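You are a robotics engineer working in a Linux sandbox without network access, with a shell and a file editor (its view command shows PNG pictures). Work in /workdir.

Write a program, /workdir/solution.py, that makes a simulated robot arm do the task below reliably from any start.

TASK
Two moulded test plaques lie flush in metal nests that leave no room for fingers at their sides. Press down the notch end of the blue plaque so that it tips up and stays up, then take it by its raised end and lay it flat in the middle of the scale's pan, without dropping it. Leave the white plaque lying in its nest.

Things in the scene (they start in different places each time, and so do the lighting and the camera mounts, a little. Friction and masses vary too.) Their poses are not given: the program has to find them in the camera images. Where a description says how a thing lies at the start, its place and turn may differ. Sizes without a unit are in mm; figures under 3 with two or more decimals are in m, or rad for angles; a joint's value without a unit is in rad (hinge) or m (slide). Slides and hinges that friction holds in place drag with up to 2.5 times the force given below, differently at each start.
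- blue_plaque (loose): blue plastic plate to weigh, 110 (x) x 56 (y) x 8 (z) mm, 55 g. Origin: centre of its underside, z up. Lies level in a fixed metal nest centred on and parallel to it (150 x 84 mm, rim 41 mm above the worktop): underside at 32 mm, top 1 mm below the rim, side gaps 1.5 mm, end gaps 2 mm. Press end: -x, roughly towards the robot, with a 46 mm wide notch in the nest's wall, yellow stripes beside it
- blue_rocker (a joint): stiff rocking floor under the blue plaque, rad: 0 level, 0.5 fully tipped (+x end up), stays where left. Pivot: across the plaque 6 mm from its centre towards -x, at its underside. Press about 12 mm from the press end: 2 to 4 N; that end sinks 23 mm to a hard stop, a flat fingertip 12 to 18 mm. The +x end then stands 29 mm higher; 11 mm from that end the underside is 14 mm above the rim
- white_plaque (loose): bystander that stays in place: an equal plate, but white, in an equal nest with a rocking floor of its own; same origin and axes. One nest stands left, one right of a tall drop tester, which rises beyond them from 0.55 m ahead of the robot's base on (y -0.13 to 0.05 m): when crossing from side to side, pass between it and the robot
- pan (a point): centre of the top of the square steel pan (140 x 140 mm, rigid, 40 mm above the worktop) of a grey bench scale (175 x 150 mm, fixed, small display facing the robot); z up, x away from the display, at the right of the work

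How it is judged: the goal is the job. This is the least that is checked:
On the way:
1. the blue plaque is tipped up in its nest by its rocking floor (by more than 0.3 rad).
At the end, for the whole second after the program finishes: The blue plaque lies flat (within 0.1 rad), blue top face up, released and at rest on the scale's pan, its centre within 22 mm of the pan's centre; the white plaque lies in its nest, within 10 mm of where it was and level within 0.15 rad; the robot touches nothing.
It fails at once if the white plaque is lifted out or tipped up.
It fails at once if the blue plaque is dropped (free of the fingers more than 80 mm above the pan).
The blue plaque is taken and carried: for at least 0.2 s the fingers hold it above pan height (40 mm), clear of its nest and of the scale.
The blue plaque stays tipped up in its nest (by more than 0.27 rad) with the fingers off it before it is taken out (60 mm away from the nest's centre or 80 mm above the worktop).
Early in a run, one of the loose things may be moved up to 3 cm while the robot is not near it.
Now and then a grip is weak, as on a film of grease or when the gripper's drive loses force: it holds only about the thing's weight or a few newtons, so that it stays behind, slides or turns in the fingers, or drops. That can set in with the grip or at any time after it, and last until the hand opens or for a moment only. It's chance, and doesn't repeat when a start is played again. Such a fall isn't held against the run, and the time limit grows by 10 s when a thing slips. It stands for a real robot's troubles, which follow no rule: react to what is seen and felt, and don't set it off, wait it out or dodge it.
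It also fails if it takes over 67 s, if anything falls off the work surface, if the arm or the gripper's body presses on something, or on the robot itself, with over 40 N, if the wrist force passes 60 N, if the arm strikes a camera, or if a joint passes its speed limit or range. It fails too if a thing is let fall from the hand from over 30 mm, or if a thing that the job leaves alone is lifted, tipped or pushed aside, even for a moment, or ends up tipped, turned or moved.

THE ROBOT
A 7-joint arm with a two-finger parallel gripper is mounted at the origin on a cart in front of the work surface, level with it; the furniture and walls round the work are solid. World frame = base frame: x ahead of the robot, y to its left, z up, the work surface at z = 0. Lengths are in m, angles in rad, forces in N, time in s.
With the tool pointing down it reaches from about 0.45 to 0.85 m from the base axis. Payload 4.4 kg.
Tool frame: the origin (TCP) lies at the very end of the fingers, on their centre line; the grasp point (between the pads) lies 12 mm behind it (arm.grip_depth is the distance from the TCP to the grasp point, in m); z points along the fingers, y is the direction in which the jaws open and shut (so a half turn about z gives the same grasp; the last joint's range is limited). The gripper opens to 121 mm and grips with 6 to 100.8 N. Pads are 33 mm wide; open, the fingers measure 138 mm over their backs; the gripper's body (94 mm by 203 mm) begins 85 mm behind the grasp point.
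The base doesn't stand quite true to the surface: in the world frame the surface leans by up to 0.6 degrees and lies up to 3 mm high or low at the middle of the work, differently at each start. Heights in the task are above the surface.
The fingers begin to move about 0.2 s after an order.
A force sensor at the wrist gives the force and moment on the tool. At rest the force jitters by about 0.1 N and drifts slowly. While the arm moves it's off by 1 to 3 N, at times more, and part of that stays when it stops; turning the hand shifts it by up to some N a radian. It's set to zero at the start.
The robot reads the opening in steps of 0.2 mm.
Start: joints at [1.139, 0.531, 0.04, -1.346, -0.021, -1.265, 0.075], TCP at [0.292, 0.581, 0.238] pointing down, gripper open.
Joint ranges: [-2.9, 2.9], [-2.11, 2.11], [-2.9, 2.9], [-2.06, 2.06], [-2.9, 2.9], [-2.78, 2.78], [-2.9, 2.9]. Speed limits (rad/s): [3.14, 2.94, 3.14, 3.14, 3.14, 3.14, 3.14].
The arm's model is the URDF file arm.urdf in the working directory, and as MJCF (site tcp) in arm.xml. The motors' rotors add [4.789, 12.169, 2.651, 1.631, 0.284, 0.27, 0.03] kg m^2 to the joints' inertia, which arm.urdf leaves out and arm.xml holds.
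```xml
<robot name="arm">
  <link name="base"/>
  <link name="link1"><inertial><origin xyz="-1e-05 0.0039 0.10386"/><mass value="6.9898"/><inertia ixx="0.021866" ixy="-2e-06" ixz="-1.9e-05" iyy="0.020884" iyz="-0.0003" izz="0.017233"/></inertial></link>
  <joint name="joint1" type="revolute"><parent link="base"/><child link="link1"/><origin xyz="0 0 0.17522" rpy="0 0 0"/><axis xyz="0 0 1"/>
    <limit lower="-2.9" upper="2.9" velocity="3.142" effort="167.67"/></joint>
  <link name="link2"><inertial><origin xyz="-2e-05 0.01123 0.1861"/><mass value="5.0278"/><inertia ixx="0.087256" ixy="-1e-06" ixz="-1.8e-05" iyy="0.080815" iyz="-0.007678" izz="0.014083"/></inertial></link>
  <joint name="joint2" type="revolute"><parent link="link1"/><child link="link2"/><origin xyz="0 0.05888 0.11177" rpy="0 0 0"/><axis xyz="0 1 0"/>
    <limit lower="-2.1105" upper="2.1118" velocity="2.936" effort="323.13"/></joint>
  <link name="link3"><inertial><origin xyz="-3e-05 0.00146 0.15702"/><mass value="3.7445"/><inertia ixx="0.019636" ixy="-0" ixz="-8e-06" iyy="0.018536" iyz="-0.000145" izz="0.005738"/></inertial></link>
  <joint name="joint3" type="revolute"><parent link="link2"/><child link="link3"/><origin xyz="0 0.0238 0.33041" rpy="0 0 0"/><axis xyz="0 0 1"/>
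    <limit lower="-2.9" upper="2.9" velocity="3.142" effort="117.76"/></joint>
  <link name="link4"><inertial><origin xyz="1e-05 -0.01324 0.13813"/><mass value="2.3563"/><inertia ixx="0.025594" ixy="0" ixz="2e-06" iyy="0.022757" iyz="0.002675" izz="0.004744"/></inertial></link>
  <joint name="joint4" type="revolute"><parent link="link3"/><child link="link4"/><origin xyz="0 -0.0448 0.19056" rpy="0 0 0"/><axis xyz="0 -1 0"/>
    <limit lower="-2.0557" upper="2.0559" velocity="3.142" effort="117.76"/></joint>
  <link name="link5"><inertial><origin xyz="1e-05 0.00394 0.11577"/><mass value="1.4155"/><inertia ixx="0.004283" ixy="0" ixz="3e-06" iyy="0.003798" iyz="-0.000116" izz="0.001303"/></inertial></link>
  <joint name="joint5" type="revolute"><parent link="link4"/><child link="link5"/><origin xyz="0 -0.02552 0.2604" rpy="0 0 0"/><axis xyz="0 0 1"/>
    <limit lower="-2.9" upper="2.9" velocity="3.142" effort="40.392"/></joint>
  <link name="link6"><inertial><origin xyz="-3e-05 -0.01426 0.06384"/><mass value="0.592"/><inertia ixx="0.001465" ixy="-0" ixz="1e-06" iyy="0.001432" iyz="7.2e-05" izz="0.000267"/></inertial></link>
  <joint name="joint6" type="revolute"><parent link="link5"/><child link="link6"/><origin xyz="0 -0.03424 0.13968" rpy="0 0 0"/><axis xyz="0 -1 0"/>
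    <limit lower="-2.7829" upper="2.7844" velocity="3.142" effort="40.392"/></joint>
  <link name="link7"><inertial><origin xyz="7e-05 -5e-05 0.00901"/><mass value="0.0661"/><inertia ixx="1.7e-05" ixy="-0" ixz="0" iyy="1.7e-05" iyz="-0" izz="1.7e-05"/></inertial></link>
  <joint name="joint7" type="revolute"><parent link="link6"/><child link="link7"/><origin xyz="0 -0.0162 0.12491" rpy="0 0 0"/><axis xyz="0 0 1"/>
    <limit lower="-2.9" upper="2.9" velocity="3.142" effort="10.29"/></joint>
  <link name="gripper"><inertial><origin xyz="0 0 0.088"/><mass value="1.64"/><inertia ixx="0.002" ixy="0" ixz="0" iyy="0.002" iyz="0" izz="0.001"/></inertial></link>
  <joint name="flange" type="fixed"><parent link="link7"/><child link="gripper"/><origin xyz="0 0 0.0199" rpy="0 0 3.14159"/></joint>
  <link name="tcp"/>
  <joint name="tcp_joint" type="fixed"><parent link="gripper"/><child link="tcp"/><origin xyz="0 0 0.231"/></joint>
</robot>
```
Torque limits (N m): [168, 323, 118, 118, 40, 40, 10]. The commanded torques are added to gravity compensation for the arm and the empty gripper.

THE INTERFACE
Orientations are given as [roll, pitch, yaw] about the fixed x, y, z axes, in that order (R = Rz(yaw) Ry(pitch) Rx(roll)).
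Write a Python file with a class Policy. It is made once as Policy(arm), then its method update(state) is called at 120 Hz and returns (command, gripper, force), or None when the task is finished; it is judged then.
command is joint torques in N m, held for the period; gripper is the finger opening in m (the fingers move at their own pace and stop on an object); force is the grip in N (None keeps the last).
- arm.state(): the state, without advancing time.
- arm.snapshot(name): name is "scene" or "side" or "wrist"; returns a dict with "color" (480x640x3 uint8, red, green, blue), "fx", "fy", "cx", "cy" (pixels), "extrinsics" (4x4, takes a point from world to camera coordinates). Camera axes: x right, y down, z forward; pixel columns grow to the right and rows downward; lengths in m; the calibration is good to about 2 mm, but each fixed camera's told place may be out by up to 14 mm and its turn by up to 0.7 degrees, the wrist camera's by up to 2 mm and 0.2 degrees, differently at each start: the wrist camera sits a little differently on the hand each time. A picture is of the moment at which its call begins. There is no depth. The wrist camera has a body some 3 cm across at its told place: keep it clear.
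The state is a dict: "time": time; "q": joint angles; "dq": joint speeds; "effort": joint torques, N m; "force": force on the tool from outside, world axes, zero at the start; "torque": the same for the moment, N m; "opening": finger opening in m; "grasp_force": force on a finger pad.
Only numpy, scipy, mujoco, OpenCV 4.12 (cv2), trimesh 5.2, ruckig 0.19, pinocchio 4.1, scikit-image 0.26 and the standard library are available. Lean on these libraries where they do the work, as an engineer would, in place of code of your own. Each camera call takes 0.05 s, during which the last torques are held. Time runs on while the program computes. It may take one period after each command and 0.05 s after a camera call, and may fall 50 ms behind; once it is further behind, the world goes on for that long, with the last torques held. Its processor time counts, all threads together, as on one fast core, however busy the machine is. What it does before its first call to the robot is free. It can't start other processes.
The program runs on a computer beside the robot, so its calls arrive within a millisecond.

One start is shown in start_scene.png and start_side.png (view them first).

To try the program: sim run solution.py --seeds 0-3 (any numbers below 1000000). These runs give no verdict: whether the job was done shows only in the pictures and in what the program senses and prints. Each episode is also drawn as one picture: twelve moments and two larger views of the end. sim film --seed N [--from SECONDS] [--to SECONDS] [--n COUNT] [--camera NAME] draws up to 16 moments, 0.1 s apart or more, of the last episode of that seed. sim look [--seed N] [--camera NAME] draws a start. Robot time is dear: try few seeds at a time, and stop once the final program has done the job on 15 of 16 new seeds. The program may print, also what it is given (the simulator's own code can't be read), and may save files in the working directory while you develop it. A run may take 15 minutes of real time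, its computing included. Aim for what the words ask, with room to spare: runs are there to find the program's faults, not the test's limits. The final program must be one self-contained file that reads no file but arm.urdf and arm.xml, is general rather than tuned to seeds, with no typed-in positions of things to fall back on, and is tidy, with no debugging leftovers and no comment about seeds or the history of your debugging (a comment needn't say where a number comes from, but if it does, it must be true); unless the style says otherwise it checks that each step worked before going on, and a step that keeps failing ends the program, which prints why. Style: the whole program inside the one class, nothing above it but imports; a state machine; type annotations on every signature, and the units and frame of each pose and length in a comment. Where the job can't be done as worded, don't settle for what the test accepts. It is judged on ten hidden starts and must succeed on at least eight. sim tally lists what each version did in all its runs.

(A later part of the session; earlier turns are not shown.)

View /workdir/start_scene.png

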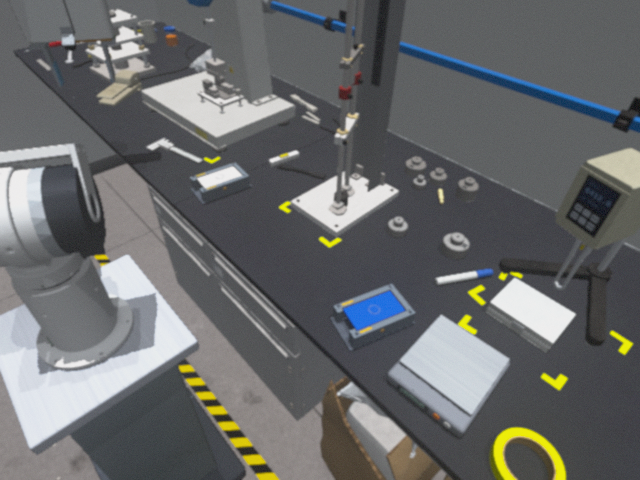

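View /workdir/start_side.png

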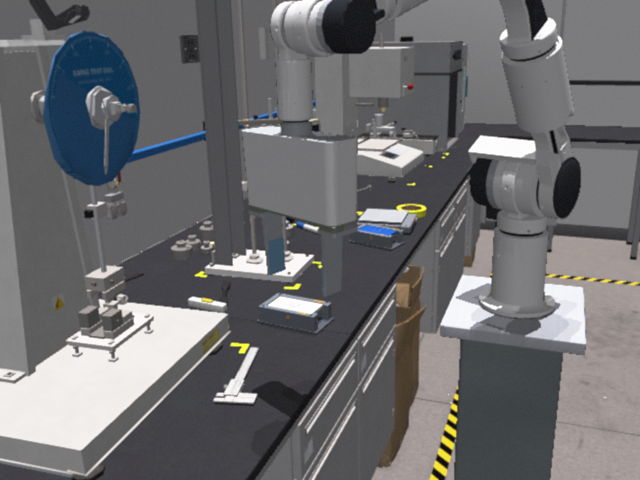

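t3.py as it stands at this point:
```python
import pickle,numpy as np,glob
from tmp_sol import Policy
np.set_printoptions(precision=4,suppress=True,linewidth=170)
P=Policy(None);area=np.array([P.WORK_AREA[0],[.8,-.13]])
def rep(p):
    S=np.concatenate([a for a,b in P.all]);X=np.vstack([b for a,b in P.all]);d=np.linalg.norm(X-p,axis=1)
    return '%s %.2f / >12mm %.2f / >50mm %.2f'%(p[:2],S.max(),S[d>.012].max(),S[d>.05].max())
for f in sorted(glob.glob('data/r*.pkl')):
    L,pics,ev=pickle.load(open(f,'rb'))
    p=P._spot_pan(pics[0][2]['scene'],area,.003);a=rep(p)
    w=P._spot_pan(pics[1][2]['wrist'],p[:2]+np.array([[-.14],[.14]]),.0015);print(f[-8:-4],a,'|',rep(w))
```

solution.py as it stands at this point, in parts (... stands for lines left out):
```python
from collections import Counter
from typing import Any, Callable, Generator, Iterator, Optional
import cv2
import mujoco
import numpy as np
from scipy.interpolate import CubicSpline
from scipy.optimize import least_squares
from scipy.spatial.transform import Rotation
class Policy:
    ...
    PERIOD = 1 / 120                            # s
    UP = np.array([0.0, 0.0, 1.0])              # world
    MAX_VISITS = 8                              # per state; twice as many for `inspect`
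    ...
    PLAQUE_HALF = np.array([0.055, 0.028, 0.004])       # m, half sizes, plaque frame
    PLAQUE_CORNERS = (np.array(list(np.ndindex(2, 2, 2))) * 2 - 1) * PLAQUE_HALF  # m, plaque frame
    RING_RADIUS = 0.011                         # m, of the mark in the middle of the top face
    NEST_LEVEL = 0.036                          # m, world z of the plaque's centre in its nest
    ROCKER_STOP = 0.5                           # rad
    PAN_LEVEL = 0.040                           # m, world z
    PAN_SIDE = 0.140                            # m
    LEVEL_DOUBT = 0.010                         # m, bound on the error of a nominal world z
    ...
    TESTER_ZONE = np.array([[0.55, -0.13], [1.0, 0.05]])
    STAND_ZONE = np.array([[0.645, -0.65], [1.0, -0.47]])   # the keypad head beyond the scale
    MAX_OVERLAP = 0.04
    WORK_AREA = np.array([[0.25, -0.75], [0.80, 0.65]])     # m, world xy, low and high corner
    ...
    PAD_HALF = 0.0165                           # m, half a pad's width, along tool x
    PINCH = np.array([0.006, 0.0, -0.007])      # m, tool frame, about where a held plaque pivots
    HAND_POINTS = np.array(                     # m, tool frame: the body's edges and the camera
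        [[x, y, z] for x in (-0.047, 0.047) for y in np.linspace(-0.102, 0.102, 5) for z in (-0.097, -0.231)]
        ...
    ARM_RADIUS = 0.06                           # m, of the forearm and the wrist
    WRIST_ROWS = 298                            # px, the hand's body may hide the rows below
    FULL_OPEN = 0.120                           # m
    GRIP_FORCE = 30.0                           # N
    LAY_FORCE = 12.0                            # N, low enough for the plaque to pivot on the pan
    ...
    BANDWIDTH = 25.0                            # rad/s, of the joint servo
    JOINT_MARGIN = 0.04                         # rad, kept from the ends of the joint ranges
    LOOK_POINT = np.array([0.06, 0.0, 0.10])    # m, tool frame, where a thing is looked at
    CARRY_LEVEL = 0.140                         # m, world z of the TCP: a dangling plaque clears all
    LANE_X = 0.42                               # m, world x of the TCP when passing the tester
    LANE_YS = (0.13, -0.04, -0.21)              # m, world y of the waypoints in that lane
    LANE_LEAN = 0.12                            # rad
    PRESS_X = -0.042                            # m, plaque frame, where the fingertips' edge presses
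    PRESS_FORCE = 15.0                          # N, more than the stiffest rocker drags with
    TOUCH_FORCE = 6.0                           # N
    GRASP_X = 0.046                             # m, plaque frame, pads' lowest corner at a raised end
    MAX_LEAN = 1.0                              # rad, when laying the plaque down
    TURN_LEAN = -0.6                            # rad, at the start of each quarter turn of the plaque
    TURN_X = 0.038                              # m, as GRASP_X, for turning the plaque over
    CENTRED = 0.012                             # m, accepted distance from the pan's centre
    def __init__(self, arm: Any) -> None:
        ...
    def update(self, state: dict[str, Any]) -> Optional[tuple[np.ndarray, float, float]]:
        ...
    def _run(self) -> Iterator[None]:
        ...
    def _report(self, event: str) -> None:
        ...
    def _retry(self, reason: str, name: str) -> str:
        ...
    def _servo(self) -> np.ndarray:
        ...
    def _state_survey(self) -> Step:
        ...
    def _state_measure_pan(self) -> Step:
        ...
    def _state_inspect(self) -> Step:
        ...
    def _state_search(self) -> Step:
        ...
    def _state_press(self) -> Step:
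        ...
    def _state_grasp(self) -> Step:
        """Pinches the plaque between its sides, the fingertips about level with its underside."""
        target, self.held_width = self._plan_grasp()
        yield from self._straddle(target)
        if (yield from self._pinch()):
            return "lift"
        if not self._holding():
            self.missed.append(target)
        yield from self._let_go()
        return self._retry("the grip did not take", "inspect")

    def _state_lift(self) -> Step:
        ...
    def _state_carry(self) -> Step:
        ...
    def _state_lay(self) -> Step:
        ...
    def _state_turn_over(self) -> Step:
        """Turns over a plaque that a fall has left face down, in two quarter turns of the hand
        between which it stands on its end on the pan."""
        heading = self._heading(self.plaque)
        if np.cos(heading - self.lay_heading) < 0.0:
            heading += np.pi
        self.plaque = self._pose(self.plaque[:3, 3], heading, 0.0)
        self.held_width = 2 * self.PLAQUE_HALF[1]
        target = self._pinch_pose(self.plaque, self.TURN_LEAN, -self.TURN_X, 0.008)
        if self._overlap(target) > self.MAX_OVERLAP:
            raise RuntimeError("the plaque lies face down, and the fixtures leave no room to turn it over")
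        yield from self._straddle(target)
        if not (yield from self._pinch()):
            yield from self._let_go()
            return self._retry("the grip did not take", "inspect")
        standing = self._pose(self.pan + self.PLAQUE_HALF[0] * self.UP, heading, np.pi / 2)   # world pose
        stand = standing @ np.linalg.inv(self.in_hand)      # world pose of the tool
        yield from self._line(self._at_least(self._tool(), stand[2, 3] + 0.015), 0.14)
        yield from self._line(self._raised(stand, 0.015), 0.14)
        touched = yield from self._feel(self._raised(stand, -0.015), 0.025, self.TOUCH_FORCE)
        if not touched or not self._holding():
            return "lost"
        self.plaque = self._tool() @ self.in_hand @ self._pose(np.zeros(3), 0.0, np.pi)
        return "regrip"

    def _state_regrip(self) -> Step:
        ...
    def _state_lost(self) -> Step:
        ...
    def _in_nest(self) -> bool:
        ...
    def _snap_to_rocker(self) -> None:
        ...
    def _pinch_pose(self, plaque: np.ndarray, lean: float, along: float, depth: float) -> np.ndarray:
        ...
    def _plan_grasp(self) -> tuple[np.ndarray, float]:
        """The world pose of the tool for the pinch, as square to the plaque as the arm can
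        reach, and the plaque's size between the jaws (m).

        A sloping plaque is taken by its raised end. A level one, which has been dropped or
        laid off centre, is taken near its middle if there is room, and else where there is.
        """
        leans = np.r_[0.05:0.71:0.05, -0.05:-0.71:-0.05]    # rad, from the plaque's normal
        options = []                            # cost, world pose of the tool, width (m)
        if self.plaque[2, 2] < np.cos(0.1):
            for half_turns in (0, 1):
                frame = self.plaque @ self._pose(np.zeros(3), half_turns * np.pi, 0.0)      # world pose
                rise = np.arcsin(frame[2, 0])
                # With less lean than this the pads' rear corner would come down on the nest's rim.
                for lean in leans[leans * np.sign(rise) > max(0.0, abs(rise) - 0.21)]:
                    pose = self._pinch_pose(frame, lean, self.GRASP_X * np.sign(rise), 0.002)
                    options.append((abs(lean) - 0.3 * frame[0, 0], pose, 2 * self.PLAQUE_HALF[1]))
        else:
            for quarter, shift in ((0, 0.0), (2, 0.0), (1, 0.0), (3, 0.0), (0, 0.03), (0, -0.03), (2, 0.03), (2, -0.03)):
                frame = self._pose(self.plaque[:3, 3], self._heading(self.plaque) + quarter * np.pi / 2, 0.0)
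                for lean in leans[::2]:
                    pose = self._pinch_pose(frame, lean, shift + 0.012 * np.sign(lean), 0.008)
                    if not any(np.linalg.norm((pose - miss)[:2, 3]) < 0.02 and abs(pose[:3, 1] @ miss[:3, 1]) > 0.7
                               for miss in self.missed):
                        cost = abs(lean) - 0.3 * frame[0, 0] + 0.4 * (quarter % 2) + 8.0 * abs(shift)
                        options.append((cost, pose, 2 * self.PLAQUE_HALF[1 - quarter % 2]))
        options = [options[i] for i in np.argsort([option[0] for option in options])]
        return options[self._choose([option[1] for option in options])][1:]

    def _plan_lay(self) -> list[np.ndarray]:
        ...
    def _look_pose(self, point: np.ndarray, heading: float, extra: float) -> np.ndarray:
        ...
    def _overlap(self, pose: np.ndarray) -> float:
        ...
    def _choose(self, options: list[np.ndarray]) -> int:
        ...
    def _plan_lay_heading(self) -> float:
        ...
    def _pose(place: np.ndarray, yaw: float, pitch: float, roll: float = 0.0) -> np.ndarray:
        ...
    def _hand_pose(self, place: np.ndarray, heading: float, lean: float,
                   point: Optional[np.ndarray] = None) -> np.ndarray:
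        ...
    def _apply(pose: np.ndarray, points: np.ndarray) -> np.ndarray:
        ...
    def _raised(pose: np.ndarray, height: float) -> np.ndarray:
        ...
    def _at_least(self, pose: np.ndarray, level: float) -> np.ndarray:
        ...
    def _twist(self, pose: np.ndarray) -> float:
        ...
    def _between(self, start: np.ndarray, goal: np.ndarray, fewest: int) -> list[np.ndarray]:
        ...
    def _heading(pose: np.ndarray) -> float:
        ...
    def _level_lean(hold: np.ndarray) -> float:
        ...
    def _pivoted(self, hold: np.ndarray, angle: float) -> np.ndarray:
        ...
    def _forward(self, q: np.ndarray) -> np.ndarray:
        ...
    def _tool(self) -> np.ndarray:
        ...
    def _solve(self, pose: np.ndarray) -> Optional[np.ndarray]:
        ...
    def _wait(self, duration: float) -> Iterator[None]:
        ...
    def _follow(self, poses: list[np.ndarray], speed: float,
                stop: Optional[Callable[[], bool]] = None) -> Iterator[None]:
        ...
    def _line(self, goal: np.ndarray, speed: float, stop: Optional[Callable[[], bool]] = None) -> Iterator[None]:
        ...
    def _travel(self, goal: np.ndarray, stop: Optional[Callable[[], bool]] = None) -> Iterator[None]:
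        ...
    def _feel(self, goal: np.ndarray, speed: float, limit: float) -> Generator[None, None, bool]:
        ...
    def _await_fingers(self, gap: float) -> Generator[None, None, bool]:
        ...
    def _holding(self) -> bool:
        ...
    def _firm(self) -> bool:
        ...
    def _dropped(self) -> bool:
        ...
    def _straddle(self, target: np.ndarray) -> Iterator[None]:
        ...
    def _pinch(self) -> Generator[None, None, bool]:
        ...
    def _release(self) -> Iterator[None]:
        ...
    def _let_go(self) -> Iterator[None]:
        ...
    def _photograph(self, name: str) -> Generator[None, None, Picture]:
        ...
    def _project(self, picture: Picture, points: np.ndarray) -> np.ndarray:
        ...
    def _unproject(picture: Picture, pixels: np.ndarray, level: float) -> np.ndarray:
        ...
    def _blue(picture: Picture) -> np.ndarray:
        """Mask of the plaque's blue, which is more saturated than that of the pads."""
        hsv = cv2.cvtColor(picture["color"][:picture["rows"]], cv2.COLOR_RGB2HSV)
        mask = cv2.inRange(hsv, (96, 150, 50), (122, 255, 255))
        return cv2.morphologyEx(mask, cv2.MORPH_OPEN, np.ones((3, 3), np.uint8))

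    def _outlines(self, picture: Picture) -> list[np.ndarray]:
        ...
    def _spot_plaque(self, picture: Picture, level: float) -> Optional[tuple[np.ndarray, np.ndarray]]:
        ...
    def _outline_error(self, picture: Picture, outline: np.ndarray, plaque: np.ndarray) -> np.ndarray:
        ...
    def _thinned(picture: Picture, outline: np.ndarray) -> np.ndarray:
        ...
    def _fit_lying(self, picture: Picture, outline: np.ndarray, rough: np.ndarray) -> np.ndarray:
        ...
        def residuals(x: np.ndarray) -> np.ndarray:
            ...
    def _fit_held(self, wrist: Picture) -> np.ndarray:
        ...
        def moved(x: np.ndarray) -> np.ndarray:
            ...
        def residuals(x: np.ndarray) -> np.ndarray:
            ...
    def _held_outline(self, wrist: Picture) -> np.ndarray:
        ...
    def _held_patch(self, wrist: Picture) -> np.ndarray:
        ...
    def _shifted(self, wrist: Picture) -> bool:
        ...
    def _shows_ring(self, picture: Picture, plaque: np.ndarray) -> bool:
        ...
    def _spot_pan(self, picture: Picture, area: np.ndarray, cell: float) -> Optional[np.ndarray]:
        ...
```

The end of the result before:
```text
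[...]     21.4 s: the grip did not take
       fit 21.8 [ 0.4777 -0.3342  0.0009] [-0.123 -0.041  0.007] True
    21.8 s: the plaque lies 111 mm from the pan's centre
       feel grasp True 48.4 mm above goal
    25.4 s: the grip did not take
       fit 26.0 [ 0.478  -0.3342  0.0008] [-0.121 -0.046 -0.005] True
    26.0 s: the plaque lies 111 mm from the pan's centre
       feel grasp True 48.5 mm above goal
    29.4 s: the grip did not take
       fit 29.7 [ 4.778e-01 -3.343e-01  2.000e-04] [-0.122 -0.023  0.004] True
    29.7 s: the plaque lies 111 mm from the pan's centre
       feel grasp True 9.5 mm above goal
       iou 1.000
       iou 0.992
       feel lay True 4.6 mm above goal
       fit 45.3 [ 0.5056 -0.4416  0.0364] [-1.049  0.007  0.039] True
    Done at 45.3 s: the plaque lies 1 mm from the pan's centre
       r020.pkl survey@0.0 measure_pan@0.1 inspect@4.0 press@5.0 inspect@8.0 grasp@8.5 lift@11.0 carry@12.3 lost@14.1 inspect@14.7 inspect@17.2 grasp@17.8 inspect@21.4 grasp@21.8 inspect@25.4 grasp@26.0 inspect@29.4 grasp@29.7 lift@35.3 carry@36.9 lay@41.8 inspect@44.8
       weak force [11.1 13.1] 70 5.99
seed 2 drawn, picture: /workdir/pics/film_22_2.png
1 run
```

```bash
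cd /workdir; python - <<'E'
s=open('/workdir/solution.py').read()
def rep(a,b):
    global s
    assert s.count(a)==1,(s.count(a),a)
    s=s.replace(a,b)
rep("0.4 * (quarter % 2) + 8.0 * abs(shift)","0.3 * (quarter % 2) + 20.0 * abs(shift)")
rep("np.linalg.norm((pose - miss)[:2, 3]) < 0.02 and","np.linalg.norm((pose - miss)[:2, 3]) < 0.025 and")
rep('''        yield from self._straddle(target)
        if (yield from self._pinch()):
            return "lift"
''','''        yield from self._straddle(target)
        blocked = self._tool()[2, 3] > target[2, 3] + 0.02
        if not blocked and (yield from self._pinch()):
            return "lift"
''')
rep('''        return self._retry("the grip did not take", "inspect")

    def _state_lift''','''        return self._retry("something is in the fingers' way" if blocked else "the grip did not take", "inspect")

    def _state_lift''')
rep('''which is more saturated than that of the pads."""''','''which even in glare is more saturated than the pads'."""''')
rep("cv2.inRange(hsv, (96, 150, 50), (122, 255, 255))","cv2.inRange(hsv, (96, 150, 35), (122, 255, 255)) | cv2.inRange(hsv, (96, 128, 220), (122, 255, 255))")
open('/workdir/solution.py','w').write(s)
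E
cat solution.py
```

```text
from collections import Counter
from typing import Any, Callable, Generator, Iterator, Optional

import cv2
import mujoco
import numpy as np
from scipy.interpolate import CubicSpline
from scipy.optimize import least_squares
from scipy.spatial.transform import Rotation


class Policy:
    """Tips the blue plaque up in its nest, takes it out and lays it on the scale's pan.

    A state machine: each `_state_<name>` method is a generator that yields once per control
    period and returns the next state's name. `inspect` looks at the plaque and decides what
    it needs next, so it both checks each step and recovers from slips.

    Lengths are in m, angles in rad, forces in N, times in s. Poses are 4x4 matrices. Frames:
      world   the robot's base frame;
      tool    origin at the TCP, z along the fingers, y along the jaws, x towards the camera;
      plaque  origin at its centre, x along its length, z out of its upper face.
    The hand's "lean" is its turn about the jaw axis: 0 points straight down, and a positive
    lean takes the wrist towards the camera's side.
    """

    Step = Generator[None, None, Optional[str]]
    Picture = dict[str, Any]

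    PERIOD = 1 / 120                            # s
    UP = np.array([0.0, 0.0, 1.0])              # world
    MAX_VISITS = 8                              # per state; twice as many for `inspect`

    # The task's things.
    PLAQUE_HALF = np.array([0.055, 0.028, 0.004])       # m, half sizes, plaque frame
    PLAQUE_CORNERS = (np.array(list(np.ndindex(2, 2, 2))) * 2 - 1) * PLAQUE_HALF  # m, plaque frame
    RING_RADIUS = 0.011                         # m, of the mark in the middle of the top face
    NEST_LEVEL = 0.036                          # m, world z of the plaque's centre in its nest
    ROCKER_STOP = 0.5                           # rad
    PAN_LEVEL = 0.040                           # m, world z
    PAN_SIDE = 0.140                            # m
    LEVEL_DOUBT = 0.010                         # m, bound on the error of a nominal world z
    # Keep-out zones round the tall fixtures: m, world xy, low and high corner. Each is some 5 cm
    # wider than the tall part itself, so the arm may reach MAX_OVERLAP (m) into it if it must.
    TESTER_ZONE = np.array([[0.55, -0.13], [1.0, 0.05]])
    STAND_ZONE = np.array([[0.645, -0.65], [1.0, -0.47]])   # the keypad head beyond the scale
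    MAX_OVERLAP = 0.04
    WORK_AREA = np.array([[0.25, -0.75], [0.80, 0.65]])     # m, world xy, low and high corner

    # The hand.
    PAD_HALF = 0.0165                           # m, half a pad's width, along tool x
    PINCH = np.array([0.006, 0.0, -0.007])      # m, tool frame, about where a held plaque pivots
    HAND_POINTS = np.array(                     # m, tool frame: the body's edges and the camera
        [[x, y, z] for x in (-0.047, 0.047) for y in np.linspace(-0.102, 0.102, 5) for z in (-0.097, -0.231)]
        + [[0.083, 0.0, -0.211]])
    ARM_RADIUS = 0.06                           # m, of the forearm and the wrist
    WRIST_ROWS = 298                            # px, the hand's body may hide the rows below
    FULL_OPEN = 0.120                           # m
    GRIP_FORCE = 30.0                           # N
    LAY_FORCE = 12.0                            # N, low enough for the plaque to pivot on the pan

    # The moves.
    BANDWIDTH = 25.0                            # rad/s, of the joint servo
    JOINT_MARGIN = 0.04                         # rad, kept from the ends of the joint ranges
    LOOK_POINT = np.array([0.06, 0.0, 0.10])    # m, tool frame, where a thing is looked at
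    CARRY_LEVEL = 0.140                         # m, world z of the TCP: a dangling plaque clears all
    LANE_X = 0.42                               # m, world x of the TCP when passing the tester
    LANE_YS = (0.13, -0.04, -0.21)              # m, world y of the waypoints in that lane
    LANE_LEAN = 0.12                            # rad
    PRESS_X = -0.042                            # m, plaque frame, where the fingertips' edge presses
    PRESS_FORCE = 15.0                          # N, more than the stiffest rocker drags with
    TOUCH_FORCE = 6.0                           # N
    GRASP_X = 0.046                             # m, plaque frame, pads' lowest corner at a raised end
    MAX_LEAN = 1.0                              # rad, when laying the plaque down
    TURN_LEAN = -0.6                            # rad, at the start of each quarter turn of the plaque
    TURN_X = 0.038                              # m, as GRASP_X, for turning the plaque over
    CENTRED = 0.012                             # m, accepted distance from the pan's centre

    def __init__(self, arm: Any) -> None:
        self.arm = arm
        self.model = mujoco.MjModel.from_xml_path("arm.xml")
        self.model.opt.gravity[:] = 0.0         # the robot compensates gravity itself
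        self.data = mujoco.MjData(self.model)
        self.state: dict[str, Any] = {}
        self.machine = self._run()

        self.q, self.dq, self.ddq = np.zeros((3, 7))    # joint reference: rad, rad/s, rad/s^2
        self.integral = np.zeros(7)             # rad/s^2
        self.mean_torque = np.zeros(7)          # N m
        self.resting = False
        self.opening = self.FULL_OPEN           # m, commanded
        self.grip = self.GRIP_FORCE             # N, commanded

        self.plaque = np.eye(4)                 # world pose, as last seen or expected
        self.pan = np.zeros(3)                  # m, world, centre of its top
        self.lay_heading = 0.0                  # rad, world, of the hand over the pan
        self.nest: Optional[np.ndarray] = None  # world pose of the plaque lying level in its nest
        self.stop_point: Optional[np.ndarray] = None    # m, world, felt on the fully tipped plaque
        self.in_hand = np.eye(4)                # the held plaque's pose in the tool frame
        self.held_width = 0.0                   # m, the plaque's size between the jaws
        self.held_patch = np.zeros(0, bool)     # where the wrist camera saw it in the fingers
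        self.missed: list[np.ndarray] = []      # world poses of the tool at pinches that missed
        self.visits: Counter[str] = Counter()
        self.reason = "start"                   # why the current state was entered

    # ------------------------------------------------------------------ control loop

    def update(self, state: dict[str, Any]) -> Optional[tuple[np.ndarray, float, float]]:
        self.state = state
        try:
            next(self.machine)
        except StopIteration:
            return None
        except RuntimeError as error:
            print(f"Giving up at {state['time']:.1f} s: {error}")
            return None
        return self._servo(), self.opening, self.grip

    def _run(self) -> Iterator[None]:
        self.q = np.array(self.state["q"])
        name: Optional[str] = "survey"
        while name is not None:
            self.visits[name] += 1
            if self.visits[name] > self.MAX_VISITS * (2 if name == "inspect" else 1):
                raise RuntimeError(f"step '{name}' keeps failing ({self.reason})")
            name = yield from getattr(self, f"_state_{name}")()

    def _report(self, event: str) -> None:
        self.reason = event
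        print(f"{self.state['time']:.1f} s: {event}")

    def _retry(self, reason: str, name: str) -> str:
        """Reports a step that went wrong and names the state that deals with it."""
        self._report(reason)
        return name

    def _servo(self) -> np.ndarray:
        """Computed-torque PID on the joint reference; N m."""
        w = self.BANDWIDTH
        error = self.q - self.state["q"]
        self.integral = np.clip(self.integral + 6.0 * w * w * error * self.PERIOD, -8.0, 8.0)
        self.data.qpos[:] = self.state["q"]
        self.data.qvel[:] = self.dq
        self.data.qacc[:] = self.ddq + w * w * error + 2 * w * (self.dq - self.state["dq"]) + self.integral
        mujoco.mj_inverse(self.model, self.data)
        torque = self.data.qfrc_inverse.copy()
        self.mean_torque += 0.2 * (torque - self.mean_torque)
        return self.mean_torque.copy() if self.resting else torque

    # ------------------------------------------------------------------ states

    def _state_survey(self) -> Step:
        """Finds the plaque and the pan roughly in the scene camera."""
        scene = yield from self._photograph("scene")
        plaque = self._spot_plaque(scene, self.NEST_LEVEL)
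        right_half = np.array([self.WORK_AREA[0], [self.WORK_AREA[1, 0], self.TESTER_ZONE[0, 1]]])
        pan = self._spot_pan(scene, right_half, 0.003)
        if plaque is None or pan is None:
            return self._retry(f"the {'pan' if pan is None else 'blue plaque'} is not in sight", "survey")
        self.plaque, self.pan = plaque[0], pan
        return "measure_pan"

    def _state_measure_pan(self) -> Step:
        """Measures the pan with the wrist camera, while the hand is still empty."""
        heading = -0.15 * (self.visits["measure_pan"] - 1)      # rad; other shadows at each try
        yield from self._travel(self._look_pose(self.pan, heading, 0.04))
        wrist = yield from self._photograph("wrist")
        pan = self._spot_pan(wrist, self.pan[:2] + np.array([[-0.14], [0.14]]), 0.0015)
        if pan is None:
            return self._retry("the wrist camera does not see the pan", "measure_pan")
        self.pan = pan
        self.lay_heading = self._plan_lay_heading()
        return "inspect"

    def _state_inspect(self) -> Step:
        """Measures the plaque from above and decides what is to be done with it."""
        self.opening = self.FULL_OPEN
        expected = self.plaque[:3, 3].copy()    # m, world
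        yield from self._travel(self._look_pose(expected, self._heading(self.plaque), 0.0))
        wrist = yield from self._photograph("wrist")
        found = self._spot_plaque(wrist, expected[2])
        if found is None:
            return self._retry("the blue plaque is not where it was expected", "search")
        self.plaque, outline = found
        if np.linalg.norm((self.plaque[:3, 3] - expected)[:2]) > 0.035:
            return self._retry("the blue plaque is off the middle of the view", "inspect")
        fitted = self._fit_lying(wrist, outline, self.plaque)
        if np.median(np.abs(self._outline_error(wrist, outline, fitted))) > 1.5:
            return self._retry("the blue patch does not have the plaque's shape", "inspect")
        self.plaque = fitted
        if self.nest is None:
            self.nest = self._pose(self.plaque[:3, 3], self._heading(self.plaque), 0.0)
        slope = np.arccos(min(1.0, self.plaque[2, 2]))      # rad, from level

        if self._in_nest():
            if self.plaque[2, 0] < np.sin(0.4):
                return "press" if self.stop_point is None else self._retry("the plaque is not tipped up", "press")
            self._snap_to_rocker()
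            return "grasp"
        off_centre = np.linalg.norm((self.plaque[:3, 3] - self.pan)[:2])    # m
        if off_centre > self.CENTRED or slope > 0.1:
            return self._retry(f"the plaque lies {off_centre * 1e3:.0f} mm from the pan's centre", "grasp")
        if not self._shows_ring(wrist, self.plaque):
            in_line = abs(np.sin(self._heading(self.plaque) - self.lay_heading)) < 0.15
            return self._retry("the plaque lies face down", "turn_over" if in_line else "grasp")
        print(f"Done at {self.state['time']:.1f} s: the plaque lies {off_centre * 1e3:.0f} mm from the pan's centre")
        return None

    def _state_search(self) -> Step:
        """Looks for a lost plaque in the scene camera, with the arm on either side in turn."""
        side = self.LANE_YS[0] if self.visits["search"] % 2 else self.pan[1]    # m, world y
        yield from self._travel(self._hand_pose(np.array([self.LANE_X, side, 0.22]), 0.0, 0.0))
        scene = yield from self._photograph("scene")
        found = self._spot_plaque(scene, self.NEST_LEVEL / 2)
        if found is None:
            return self._retry("the blue plaque is not in sight", "search")
        self.plaque = found[0]
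        return "inspect"

    def _state_press(self) -> Step:
        """Presses the notch end down to the rocker's stop with the shut fingers' leading edge."""
        edge = np.array([self.PAD_HALF, 0.0, 0.0])          # m, tool frame
        spot = self._apply(self.nest, np.array([self.PRESS_X, 0.0, self.PLAQUE_HALF[2]]))   # m, world
        options = [self._hand_pose(spot - 0.028 * self.UP, self._heading(self.nest), lean, edge)
                   for lean in (0.15, 0.22, 0.30, 0.38)]
        bottom = options[self._choose(options)]
        self.opening = 0.0
        yield from self._line(self._raised(bottom, 0.038), 0.12)
        if not (yield from self._await_fingers(0.003)):
            return self._retry("the fingers did not shut", "inspect")
        if (yield from self._feel(bottom, 0.022, self.PRESS_FORCE)):
            self.stop_point = self._apply(self._tool(), edge)
        yield from self._line(self._raised(bottom, 0.055), 0.10)
        return "inspect"

    def _state_grasp(self) -> Step:
        """Pinches the plaque between its sides, the fingertips about level with its underside."""
        target, self.held_width = self._plan_grasp()
        yield from self._straddle(target)
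        blocked = self._tool()[2, 3] > target[2, 3] + 0.02
        if not blocked and (yield from self._pinch()):
            return "lift"
        if not self._holding():
            self.missed.append(target)
        yield from self._let_go()
        return self._retry("something is in the fingers' way" if blocked else "the grip did not take", "inspect")

    def _state_lift(self) -> Step:
        """Lifts the plaque a little, and further only if it has come along firmly."""
        start = self._tool()
        self.held_patch = self._held_patch((yield from self._photograph("wrist")))
        clear = self._raised(start, 0.02)       # world pose, also a little off the nest's end wall
        clear[:2, 3] += 0.006 * self.plaque[2, 0] * self.plaque[:2, 0]
        yield from self._line(clear, 0.06)
        wrist = yield from self._photograph("wrist")
        if self._shifted(wrist) or not self._firm():
            if self._holding():
                yield from self._feel(start, 0.04, self.TOUCH_FORCE)
            standing = abs(self.plaque[2, 2]) < 0.1
            if standing and self._holding():
                return self._retry("the grip is weak: the plaque is stood down again", "regrip")
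            yield from self._let_go()
            return self._retry("the grip is weak: the plaque is put back", "inspect")
        self.missed.clear()
        yield from self._line(self._at_least(clear, self.CARRY_LEVEL), 0.14, self._dropped)
        return "carry" if self._holding() else "lost"

    def _state_carry(self) -> Step:
        """Brings the plaque over the pan and measures how it now sits in the fingers."""
< truncated lines 270-579 >
...duration) if braking else 0.0
            rate = max(0.0, rate + change * self.PERIOD)
            phase = min(1.0, phase + rate * self.PERIOD)
            s = phase ** 3 * (10 - 15 * phase + 6 * phase ** 2)             # minimum jerk
            slope = 30 * (phase * (1 - phase)) ** 2
            bend = 60 * phase * (1 - phase) * (1 - 2 * phase)
            self.q = spline(s)
            self.dq = spline(s, 1) * slope * rate
            self.ddq = spline(s, 2) * (slope * rate) ** 2 + spline(s, 1) * (bend * rate ** 2 + slope * change)
            yield
        self.dq, self.ddq = np.zeros((2, 7))

    def _line(self, goal: np.ndarray, speed: float, stop: Optional[Callable[[], bool]] = None) -> Iterator[None]:
        """Moves the tool straight to a world pose at a mean `speed` (m/s)."""
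        yield from self._follow(self._between(self._forward(self.q), goal, 4), speed, stop)

    def _travel(self, goal: np.ndarray, stop: Optional[Callable[[], bool]] = None) -> Iterator[None]:
        """Moves the tool to a world pose, by the lane in front of the tester if that is between."""
        start = self._forward(self.q)
        low, high = sorted((start[1, 3], goal[1, 3]))       # m, world y
        lane = [self._hand_pose(np.array([self.LANE_X, y, self.CARRY_LEVEL]), 0.0, self.LANE_LEAN)
                for y in sorted(self.LANE_YS, reverse=start[1, 3] > goal[1, 3]) if low + 0.05 < y < high - 0.05]
        corners = [start, *lane, goal]
        poses = [pose for a, b in zip(corners, corners[1:]) for pose in self._between(a, b, 1)]
        yield from self._follow(poses, 0.28, stop)

    def _feel(self, goal: np.ndarray, speed: float, limit: float) -> Generator[None, None, bool]:
        """Creeps to a nearby world pose of the tool at `speed` (m/s). Stops, and returns True,
        when the upward force on the tool has grown by `limit` (N)."""
        start, end = self.q.copy(), self._solve(goal)
        if end is None:
            raise RuntimeError(f"the hand cannot reach {goal[:3, 3].round(3)}")
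        length = max(1e-4, np.linalg.norm(goal[:3, 3] - self._forward(start)[:3, 3]))      # m
        zero = 0.0                              # N
        for _ in range(8):
            zero += self.state["force"][2] / 8
            yield
        share, rate, touched = 0.0, 0.0, False
        while share < 1.0 and not touched:
            rate = min(speed, rate + 0.2 * self.PERIOD)
            share = min(1.0, share + rate * self.PERIOD / length)
            self.q, self.dq = start + share * (end - start), (end - start) * rate / length
            yield
            touched = self.state["force"][2] - zero > limit
        self.dq = np.zeros(7)
        return touched

    # ------------------------------------------------------------------ gripper

    def _await_fingers(self, gap: float) -> Generator[None, None, bool]:
        """Waits until the fingers have passed `gap` (m) on their way to the commanded opening."""
        for _ in range(round(1.3 / self.PERIOD)):
            if (self.state["opening"] - gap) * (self.opening - gap) > 0.0:
                return True
            yield
        return False

    def _holding(self) -> bool:
        return abs(self.state["opening"] - self.held_width) < 0.005

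    def _firm(self) -> bool:
        return self._holding() and self.state["grasp_force"] > self.grip / 2

    def _dropped(self) -> bool:
        return self.state["opening"] < self.held_width - 0.005

    def _straddle(self, target: np.ndarray) -> Iterator[None]:
        """Lowers the open fingers to a world pose of the tool, or to just above what stops them."""
        self.opening = min(self.FULL_OPEN, self.held_width + 0.024)
        yield from self._line(self._at_least(self._raised(target, 0.04), self.NEST_LEVEL + 0.03), 0.15)
        # Near the worktop the fingers may meet a nest or the scale, so they feel their way from higher up.
        yield from self._line(self._at_least(self._raised(target, 0.016), self.NEST_LEVEL + 0.022), 0.08)
        if (yield from self._feel(target, 0.022, self.TOUCH_FORCE)):
            yield from self._line(self._raised(self._tool(), 0.001), 0.05)

    def _pinch(self) -> Generator[None, None, bool]:
        """Shuts the fingers; True if they have the plaque between them and grip it firmly."""
        self.opening, self.grip = self.held_width - 0.03, self.GRIP_FORCE
        yield from self._await_fingers(self.held_width + 0.002)
        yield from self._wait(0.1)
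        self.in_hand = np.linalg.inv(self._tool()) @ self.plaque
        self.in_hand[1, 3] = 0.0                # the jaws centre it
        return self._firm()

    def _release(self) -> Iterator[None]:
        """Opens the fingers just clear of the plaque."""
        self.opening, self.grip = min(self.FULL_OPEN, self.held_width + 0.02), self.GRIP_FORCE
        if not (yield from self._await_fingers(self.opening - 0.004)):
            raise RuntimeError("the fingers do not open")

    def _let_go(self) -> Iterator[None]:
        """Opens the fingers and draws them up clear of the nests and the scale."""
        yield from self._release()
        yield from self._line(self._at_least(self._tool(), self.NEST_LEVEL + 0.06), 0.12)

    # ------------------------------------------------------------------ vision

    def _photograph(self, name: str) -> Generator[None, None, Picture]:
        """Takes a picture at rest, with a smoothed torque held while it is worked on."""
        yield from self._wait(0.1)
        self.resting = True
        yield
        picture = dict(self.arm.snapshot(name))
        self.resting = False
        picture["rows"] = self.WRIST_ROWS if name == "wrist" else len(picture["color"])
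        return picture

    def _project(self, picture: Picture, points: np.ndarray) -> np.ndarray:
        """World points (m) to pixels."""
        seen = self._apply(picture["extrinsics"], points)
        return seen[..., :2] / seen[..., 2:] * (picture["fx"], picture["fy"]) + (picture["cx"], picture["cy"])

    @staticmethod
    def _unproject(picture: Picture, pixels: np.ndarray, level: float) -> np.ndarray:
        """Pixels to world points (m) at world z = `level` (m)."""
        camera = np.linalg.inv(picture["extrinsics"])       # world pose
        flat = (pixels - (picture["cx"], picture["cy"])) / (picture["fx"], picture["fy"])
        rays = np.c_[flat, np.ones(len(flat))] @ camera[:3, :3].T
        return camera[:3, 3] + rays * (level - camera[2, 3]) / rays[:, 2:]

    @staticmethod
    def _blue(picture: Picture) -> np.ndarray:
        """Mask of the plaque's blue, which even in glare is more saturated than the pads'."""
        hsv = cv2.cvtColor(picture["color"][:picture["rows"]], cv2.COLOR_RGB2HSV)
        mask = cv2.inRange(hsv, (96, 150, 35), (122, 255, 255)) | cv2.inRange(hsv, (96, 128, 220), (122, 255, 255))
        return cv2.morphologyEx(mask, cv2.MORPH_OPEN, np.ones((3, 3), np.uint8))

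    def _outlines(self, picture: Picture) -> list[np.ndarray]:
        """Convex pixel outlines of the blue patches."""
        mask = self._blue(picture)
        for contour in cv2.findContours(mask, cv2.RETR_EXTERNAL, cv2.CHAIN_APPROX_SIMPLE)[0]:
            cv2.fillConvexPoly(mask, cv2.convexHull(contour), 255)
        contours = cv2.findContours(mask, cv2.RETR_EXTERNAL, cv2.CHAIN_APPROX_NONE)[0]
        return [contour[:, 0].astype(float) for contour in contours if cv2.contourArea(contour) > 60]

    def _spot_plaque(self, picture: Picture, level: float) -> Optional[tuple[np.ndarray, np.ndarray]]:
        """The plaque's world pose, taken as level at world z = `level` (m), and its outline."""
        best, least = None, 1.3
        for outline in self._outlines(picture):
            points = self._unproject(picture, outline, level + self.PLAQUE_HALF[2])[:, :2]     # m, world
            if np.any(points < self.WORK_AREA[0]) or np.any(points > self.WORK_AREA[1]):
                continue
            centre, (length, width), degrees = cv2.minAreaRect(points.astype(np.float32))
            heading = np.radians(degrees) + (np.pi / 2 if length < width else 0.0)
            sides = np.maximum(sorted((length, width), reverse=True), 1e-3)                     # m
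            misfit = np.abs(np.log(sides / (2 * self.PLAQUE_HALF[:2]))).sum()
            if misfit < least:
                away = (heading + np.pi / 2) % np.pi - np.pi / 2    # the press end is the nearer one
                best, least = (self._pose(np.array([*centre, level]), away, 0.0), outline), misfit
        return best

    def _outline_error(self, picture: Picture, outline: np.ndarray, plaque: np.ndarray) -> np.ndarray:
        """How far (px) outline points lie outside the silhouette of a plaque at a world pose."""
        pixels = self._project(picture, self._apply(plaque, self.PLAQUE_CORNERS))
        hull = pixels[cv2.convexHull(pixels.astype(np.float32), returnPoints=False)[:, 0]]
        edges = np.roll(hull, -1, axis=0) - hull
        normals = edges[:, ::-1] * (1, -1) / np.linalg.norm(edges, axis=1, keepdims=True)
        return (outline @ normals.T - (hull * normals).sum(axis=1)).max(axis=1)

    @staticmethod
    def _thinned(picture: Picture, outline: np.ndarray) -> np.ndarray:
        """Some hundred points of an outline, without those at the edge of the view."""
        keep = np.all((outline > 1) & (outline < (picture["color"].shape[1] - 2, picture["rows"] - 2)), axis=1)
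        return outline[keep][::max(1, keep.sum() // 100)]

    def _fit_lying(self, picture: Picture, outline: np.ndarray, rough: np.ndarray) -> np.ndarray:
        """The world pose of the plaque whose silhouette matches the outline."""
        points = self._thinned(picture, outline)
        guess = np.r_[rough[:3, 3], self._heading(rough), 0.0, 0.0]     # m, world; yaw, pitch, roll
        doubt = np.array([0.05, 0.05, 0.02, 1.0, 0.5, 0.05])

        def residuals(x: np.ndarray) -> np.ndarray:
            return np.r_[self._outline_error(picture, points, self._pose(x[:3], *x[3:])), (x - guess) / doubt]

        fits = [least_squares(residuals, guess + (0, 0, 0, 0, *tilt), x_scale=doubt, loss="soft_l1", max_nfev=20)
                for tilt in ((0.0, 0.0), (-0.5, 0.0), (0.5, 0.0), (0.0, -0.5), (0.0, 0.5))]
        best = fits[np.argmin([fit.cost for fit in fits])].x
        return self._pose(best[:3], *best[3:])

    def _fit_held(self, wrist: Picture) -> np.ndarray:
        """The held plaque's pose in the tool frame, allowing for a turn and a slide in the jaws."""
        tool = self._tool()
        points = self._thinned(wrist, self._held_outline(wrist))
        doubt = np.array([0.5, 0.005, 0.005, 0.005])        # rad about the pinch; m, tool frame

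        def moved(x: np.ndarray) -> np.ndarray:
            hold = self._pivoted(self.in_hand, x[0])
            hold[:3, 3] += x[1:]
            return hold

        def residuals(x: np.ndarray) -> np.ndarray:
            return np.r_[self._outline_error(wrist, points, tool @ moved(x)), x / doubt]

        fits = [least_squares(residuals, [angle, 0.0, 0.0, 0.0], x_scale=doubt, loss="soft_l1", max_nfev=20)
                for angle in (0.0, 0.4, 0.8, 1.2, 1.6, -0.5)]
        return moved(fits[np.argmin([fit.cost for fit in fits])].x)

    def _held_outline(self, wrist: Picture) -> np.ndarray:
        """The held plaque's outline: nothing else that is blue looks as large."""
        return max(self._outlines(wrist), key=len, default=np.zeros((1, 2)))

    def _held_patch(self, wrist: Picture) -> np.ndarray:
        """Mask of the held plaque."""
        blank = np.zeros(wrist["color"].shape[:2], np.uint8)
        return cv2.fillPoly(blank, [self._held_outline(wrist).astype(np.int32)], 1) > 0

    def _shifted(self, wrist: Picture) -> bool:
        """Whether the held plaque no longer covers the same part of the wrist picture."""
        now = self._held_patch(wrist)
        return (self.held_patch & now).sum() < 0.94 * (self.held_patch | now).sum()

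    def _shows_ring(self, picture: Picture, plaque: np.ndarray) -> bool:
        """Whether the pale ring of the top face shows on a plaque at this world pose."""
        angles, radii = np.meshgrid(np.linspace(0, 2 * np.pi, 24, endpoint=False),
                                    self.RING_RADIUS + np.linspace(-0.004, 0.004, 17))
        points = np.dstack([radii * np.cos(angles), radii * np.sin(angles), np.full_like(radii, self.PLAQUE_HALF[2])])
        pixels = self._project(picture, self._apply(plaque, points)).astype(np.float32)
        colours = cv2.remap(picture["color"], pixels, None, cv2.INTER_LINEAR)
        saturation = cv2.cvtColor(colours, cv2.COLOR_RGB2HSV)[..., 1].astype(float)
        return bool(np.median(saturation.max(axis=0) - saturation.min(axis=0)) > 30)

    def _spot_pan(self, picture: Picture, area: np.ndarray, cell: float) -> Optional[np.ndarray]:
        """The centre (m, world) of the pan-sized square that is brighter than its surroundings
        along every third of its sides. On the display's side, where the scale's body can be as
        bright as the pan, the body's edge will do. `area` is the low and high corner
        (m, world xy) of the region to search, `cell` the step (m)."""
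        shade = np.log(cv2.cvtColor(picture["color"], cv2.COLOR_RGB2GRAY).astype(np.float32) + 10.0)
        axes = [np.arange(-half, half, cell) for half in (area[1] - area[0]) / 2]      # m
        grid = np.dstack([*np.meshgrid(*axes, indexing="ij"), np.zeros((len(axes[0]), len(axes[1])))])
        half, across = round(self.PAN_SIDE / 2 / cell), max(1, round(0.002 / cell))    # cells
        third = 2 * round(0.3 * half) + 1                                              # cells
        ledge = range(round(0.020 / cell), round(0.034 / cell))                        # cells
        best, most = None, 0.5
        for heading in np.radians(np.arange(-30, 31, 2.5)):
            points = self._apply(self._pose(np.array([*area.mean(axis=0), self.PAN_LEVEL]), heading, 0.0), grid)
            top = cv2.remap(shade, self._project(picture, points).astype(np.float32), None, cv2.INTER_LINEAR,
                            borderMode=cv2.BORDER_REPLICATE)
            sides = []
            for axis, kernel in ((0, (third, 1)), (1, (1, third))):
                rise = np.roll(top, -across, axis) - np.roll(top, across, axis)
                edge = cv2.blur(np.tanh(rise / 0.15), kernel)
                thirds = np.array([np.roll(edge, shift, 1 - axis) for shift in (-third, 0, third)])
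                sides += [np.roll(thirds.min(axis=0), half, axis), np.roll(-thirds.max(axis=0), -half, axis)]
            sides[0] = np.max([np.roll(sides[0], shift, 0) for shift in (0, *ledge)], axis=0)
            score = (np.min(sides, axis=0) + np.mean(sides, axis=0))[half:-half, half:-half] / 2
            if score.max() > most:
                most = score.max()
                best = points[half:-half, half:-half][np.unravel_index(score.argmax(), score.shape)]
        return best
```

```bash
cd /workdir; cat > t5.py <<'E'
import numpy as np,pickle,glob,cv2
from solution import Policy
np.set_printoptions(precision=3,suppress=True,linewidth=170)
P=Policy(None);rg=np.random.default_rng(1)
OB=[np.array([[.585,-.075],[.85,-.005]]),np.array([[.695,-.6],[.9,-.52]])]
lim=np.array([3.14,2.94,3.14,3.14,3.14,3.14,3.14])
def run(g,st,name):
    for i,_ in enumerate(g):
        st['v']=max(st['v'],(abs(P.dq)/lim).max());st['q4']=min(st['q4'],P.q[3]);st['t']+=1/120
        if i%6: continue
        T=P._forward(P.q);l=[P.data.xpos[k].copy() for k in(4,5,6,7)];arm=np.vstack([np.linspace(a,b,8) for a,b in zip(l,l[1:])])
        for pts,r in((arm,.06),(P._apply(T,P.HAND_POINTS),0)):
            for lo,hi in OB:
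                d=np.linalg.norm(np.minimum(np.minimum(pts[:,:2]-lo,hi-pts[:,:2]),0),axis=1).min()-r
                if d<st['d']: st['d']=d;st['at']=name
        if name=='carry': st['z']=min(st['z'],T[2,3]); st['x']=min(st['x'],(T@P.in_hand)[0,3])
R=[]
for i in range(150):
    sd=rg.choice([-1,1]);y=sd*rg.uniform(.17 if sd>0 else .2,.34);r=rg.uniform(.46,.6);c=np.array([np.sqrt(r*r-y*y),y,.036]);yaw=rg.uniform(-.8,.55)
    if c[0]<.4:continue
    b=rg.uniform(-.9,-.52);r=rg.uniform(.62,.73);P.pan=np.array([r*np.cos(b),r*np.sin(b),.04])
    st=dict(v=0,q4=0,d=1,z=1,x=1,t=0);P.q=np.array([1.139,.531,.04,-1.346,-.021,-1.265,.075])
    try:
        run(P._travel(P._look_pose(P.pan,0,.04)),st,'pan');P.lay_heading=P._plan_lay_heading()
        P.nest=P._pose(c,yaw,0);run(P._travel(P._look_pose(c,yaw,0)),st,'look')
        e=np.array([.0165,0,0]);spot=P._apply(P.nest,np.array([-.042,0,.004]));o=[P._hand_pose(spot-.028*P.UP,yaw,l,e) for l in (.15,.22,.3,.38)];B=o[P._choose(o)]
        for h in(.038,0,.055): run(P._line(P._raised(B,h),.1),st,'press')
        run(P._travel(P._look_pose(c,yaw,0)),st,'look')
        P.plaque=P.nest@P._pose(np.array([-.007,0,-.001]),0,-.5);G,w=P._plan_grasp();P.in_hand=np.linalg.inv(G)@P.plaque
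        for h in(.04,0,.09): run(P._line(P._raised(G,h),.15),st,'grasp')
        path=P._plan_lay();run(P._travel(P._at_least(path[0],.14)),st,'carry');run(P._line(P._raised(path[0],-.01),.1),st,'lay');run(P._line(P._at_least(path[0],.096),.1),st,'lay')
        run(P._travel(P._look_pose(P.pan,P.lay_heading,0)),st,'end')
        R.append([st[k] for k in('v','q4','d','z','x','t')]+[P._level_lean(P.in_hand)])
        if st['d']<.03: print(c[:2],round(yaw,2),P.pan[:2],st['at'],round(st['d'],3))
    except RuntimeError as ex: print(c,yaw,P.pan,ex)
R=np.array(R);print(len(R),R.min(0),R.max(0))
import re
src=open('solution.py').read().replace("return bool(np.median(saturation.max(axis=0) - saturation.min(axis=0)) > 30)","return np.median(saturation.max(axis=0) - saturation.min(axis=0))");ns={};exec(src,ns);Q=ns['Policy'](None)
for f in sorted(glob.glob('data/r*.pkl')):
    L,pics,ev=pickle.load(open(f,'rb'));r=[]
    for p in pics:
        if p[1]=='inspect' and p[0]>15:
            w=p[2]['wrist'];w['rows']=298;x=Q._spot_plaque(w,.04)
            if x: r.append(int(Q._shows_ring(w,Q._fit_lying(w,x[1],x[0]))))
    print(f[-8:-4],r,end='; ')
E
python t5.py
```

```text
[0.55  0.184] 0.36 [ 0.567 -0.361] look 0.024
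[0.565 0.186] 0.22 [ 0.455 -0.442] look 0.024
131 [ 0.478 -2.014  0.024  0.138  0.373 12.35   0.3  ] [ 0.598 -1.975  0.056  0.14   0.53  19.058  0.55 ]
r004 [133]; r005 [150]; r006 [128]; r007 [118]; r008 [136]; r009 [128]; r010 []; r011 [125]; r012 [146]; r013 [123]; r014 [152, 9, 16, 16, 8, 8]; r015 [144, 138, 128]; r016 [5, 10, 149]; r017 [138, 4, 136]; r018 [130, 5]; r019 [117, 119]; r020 [123, 135, 138, 142, 140, 138];
```

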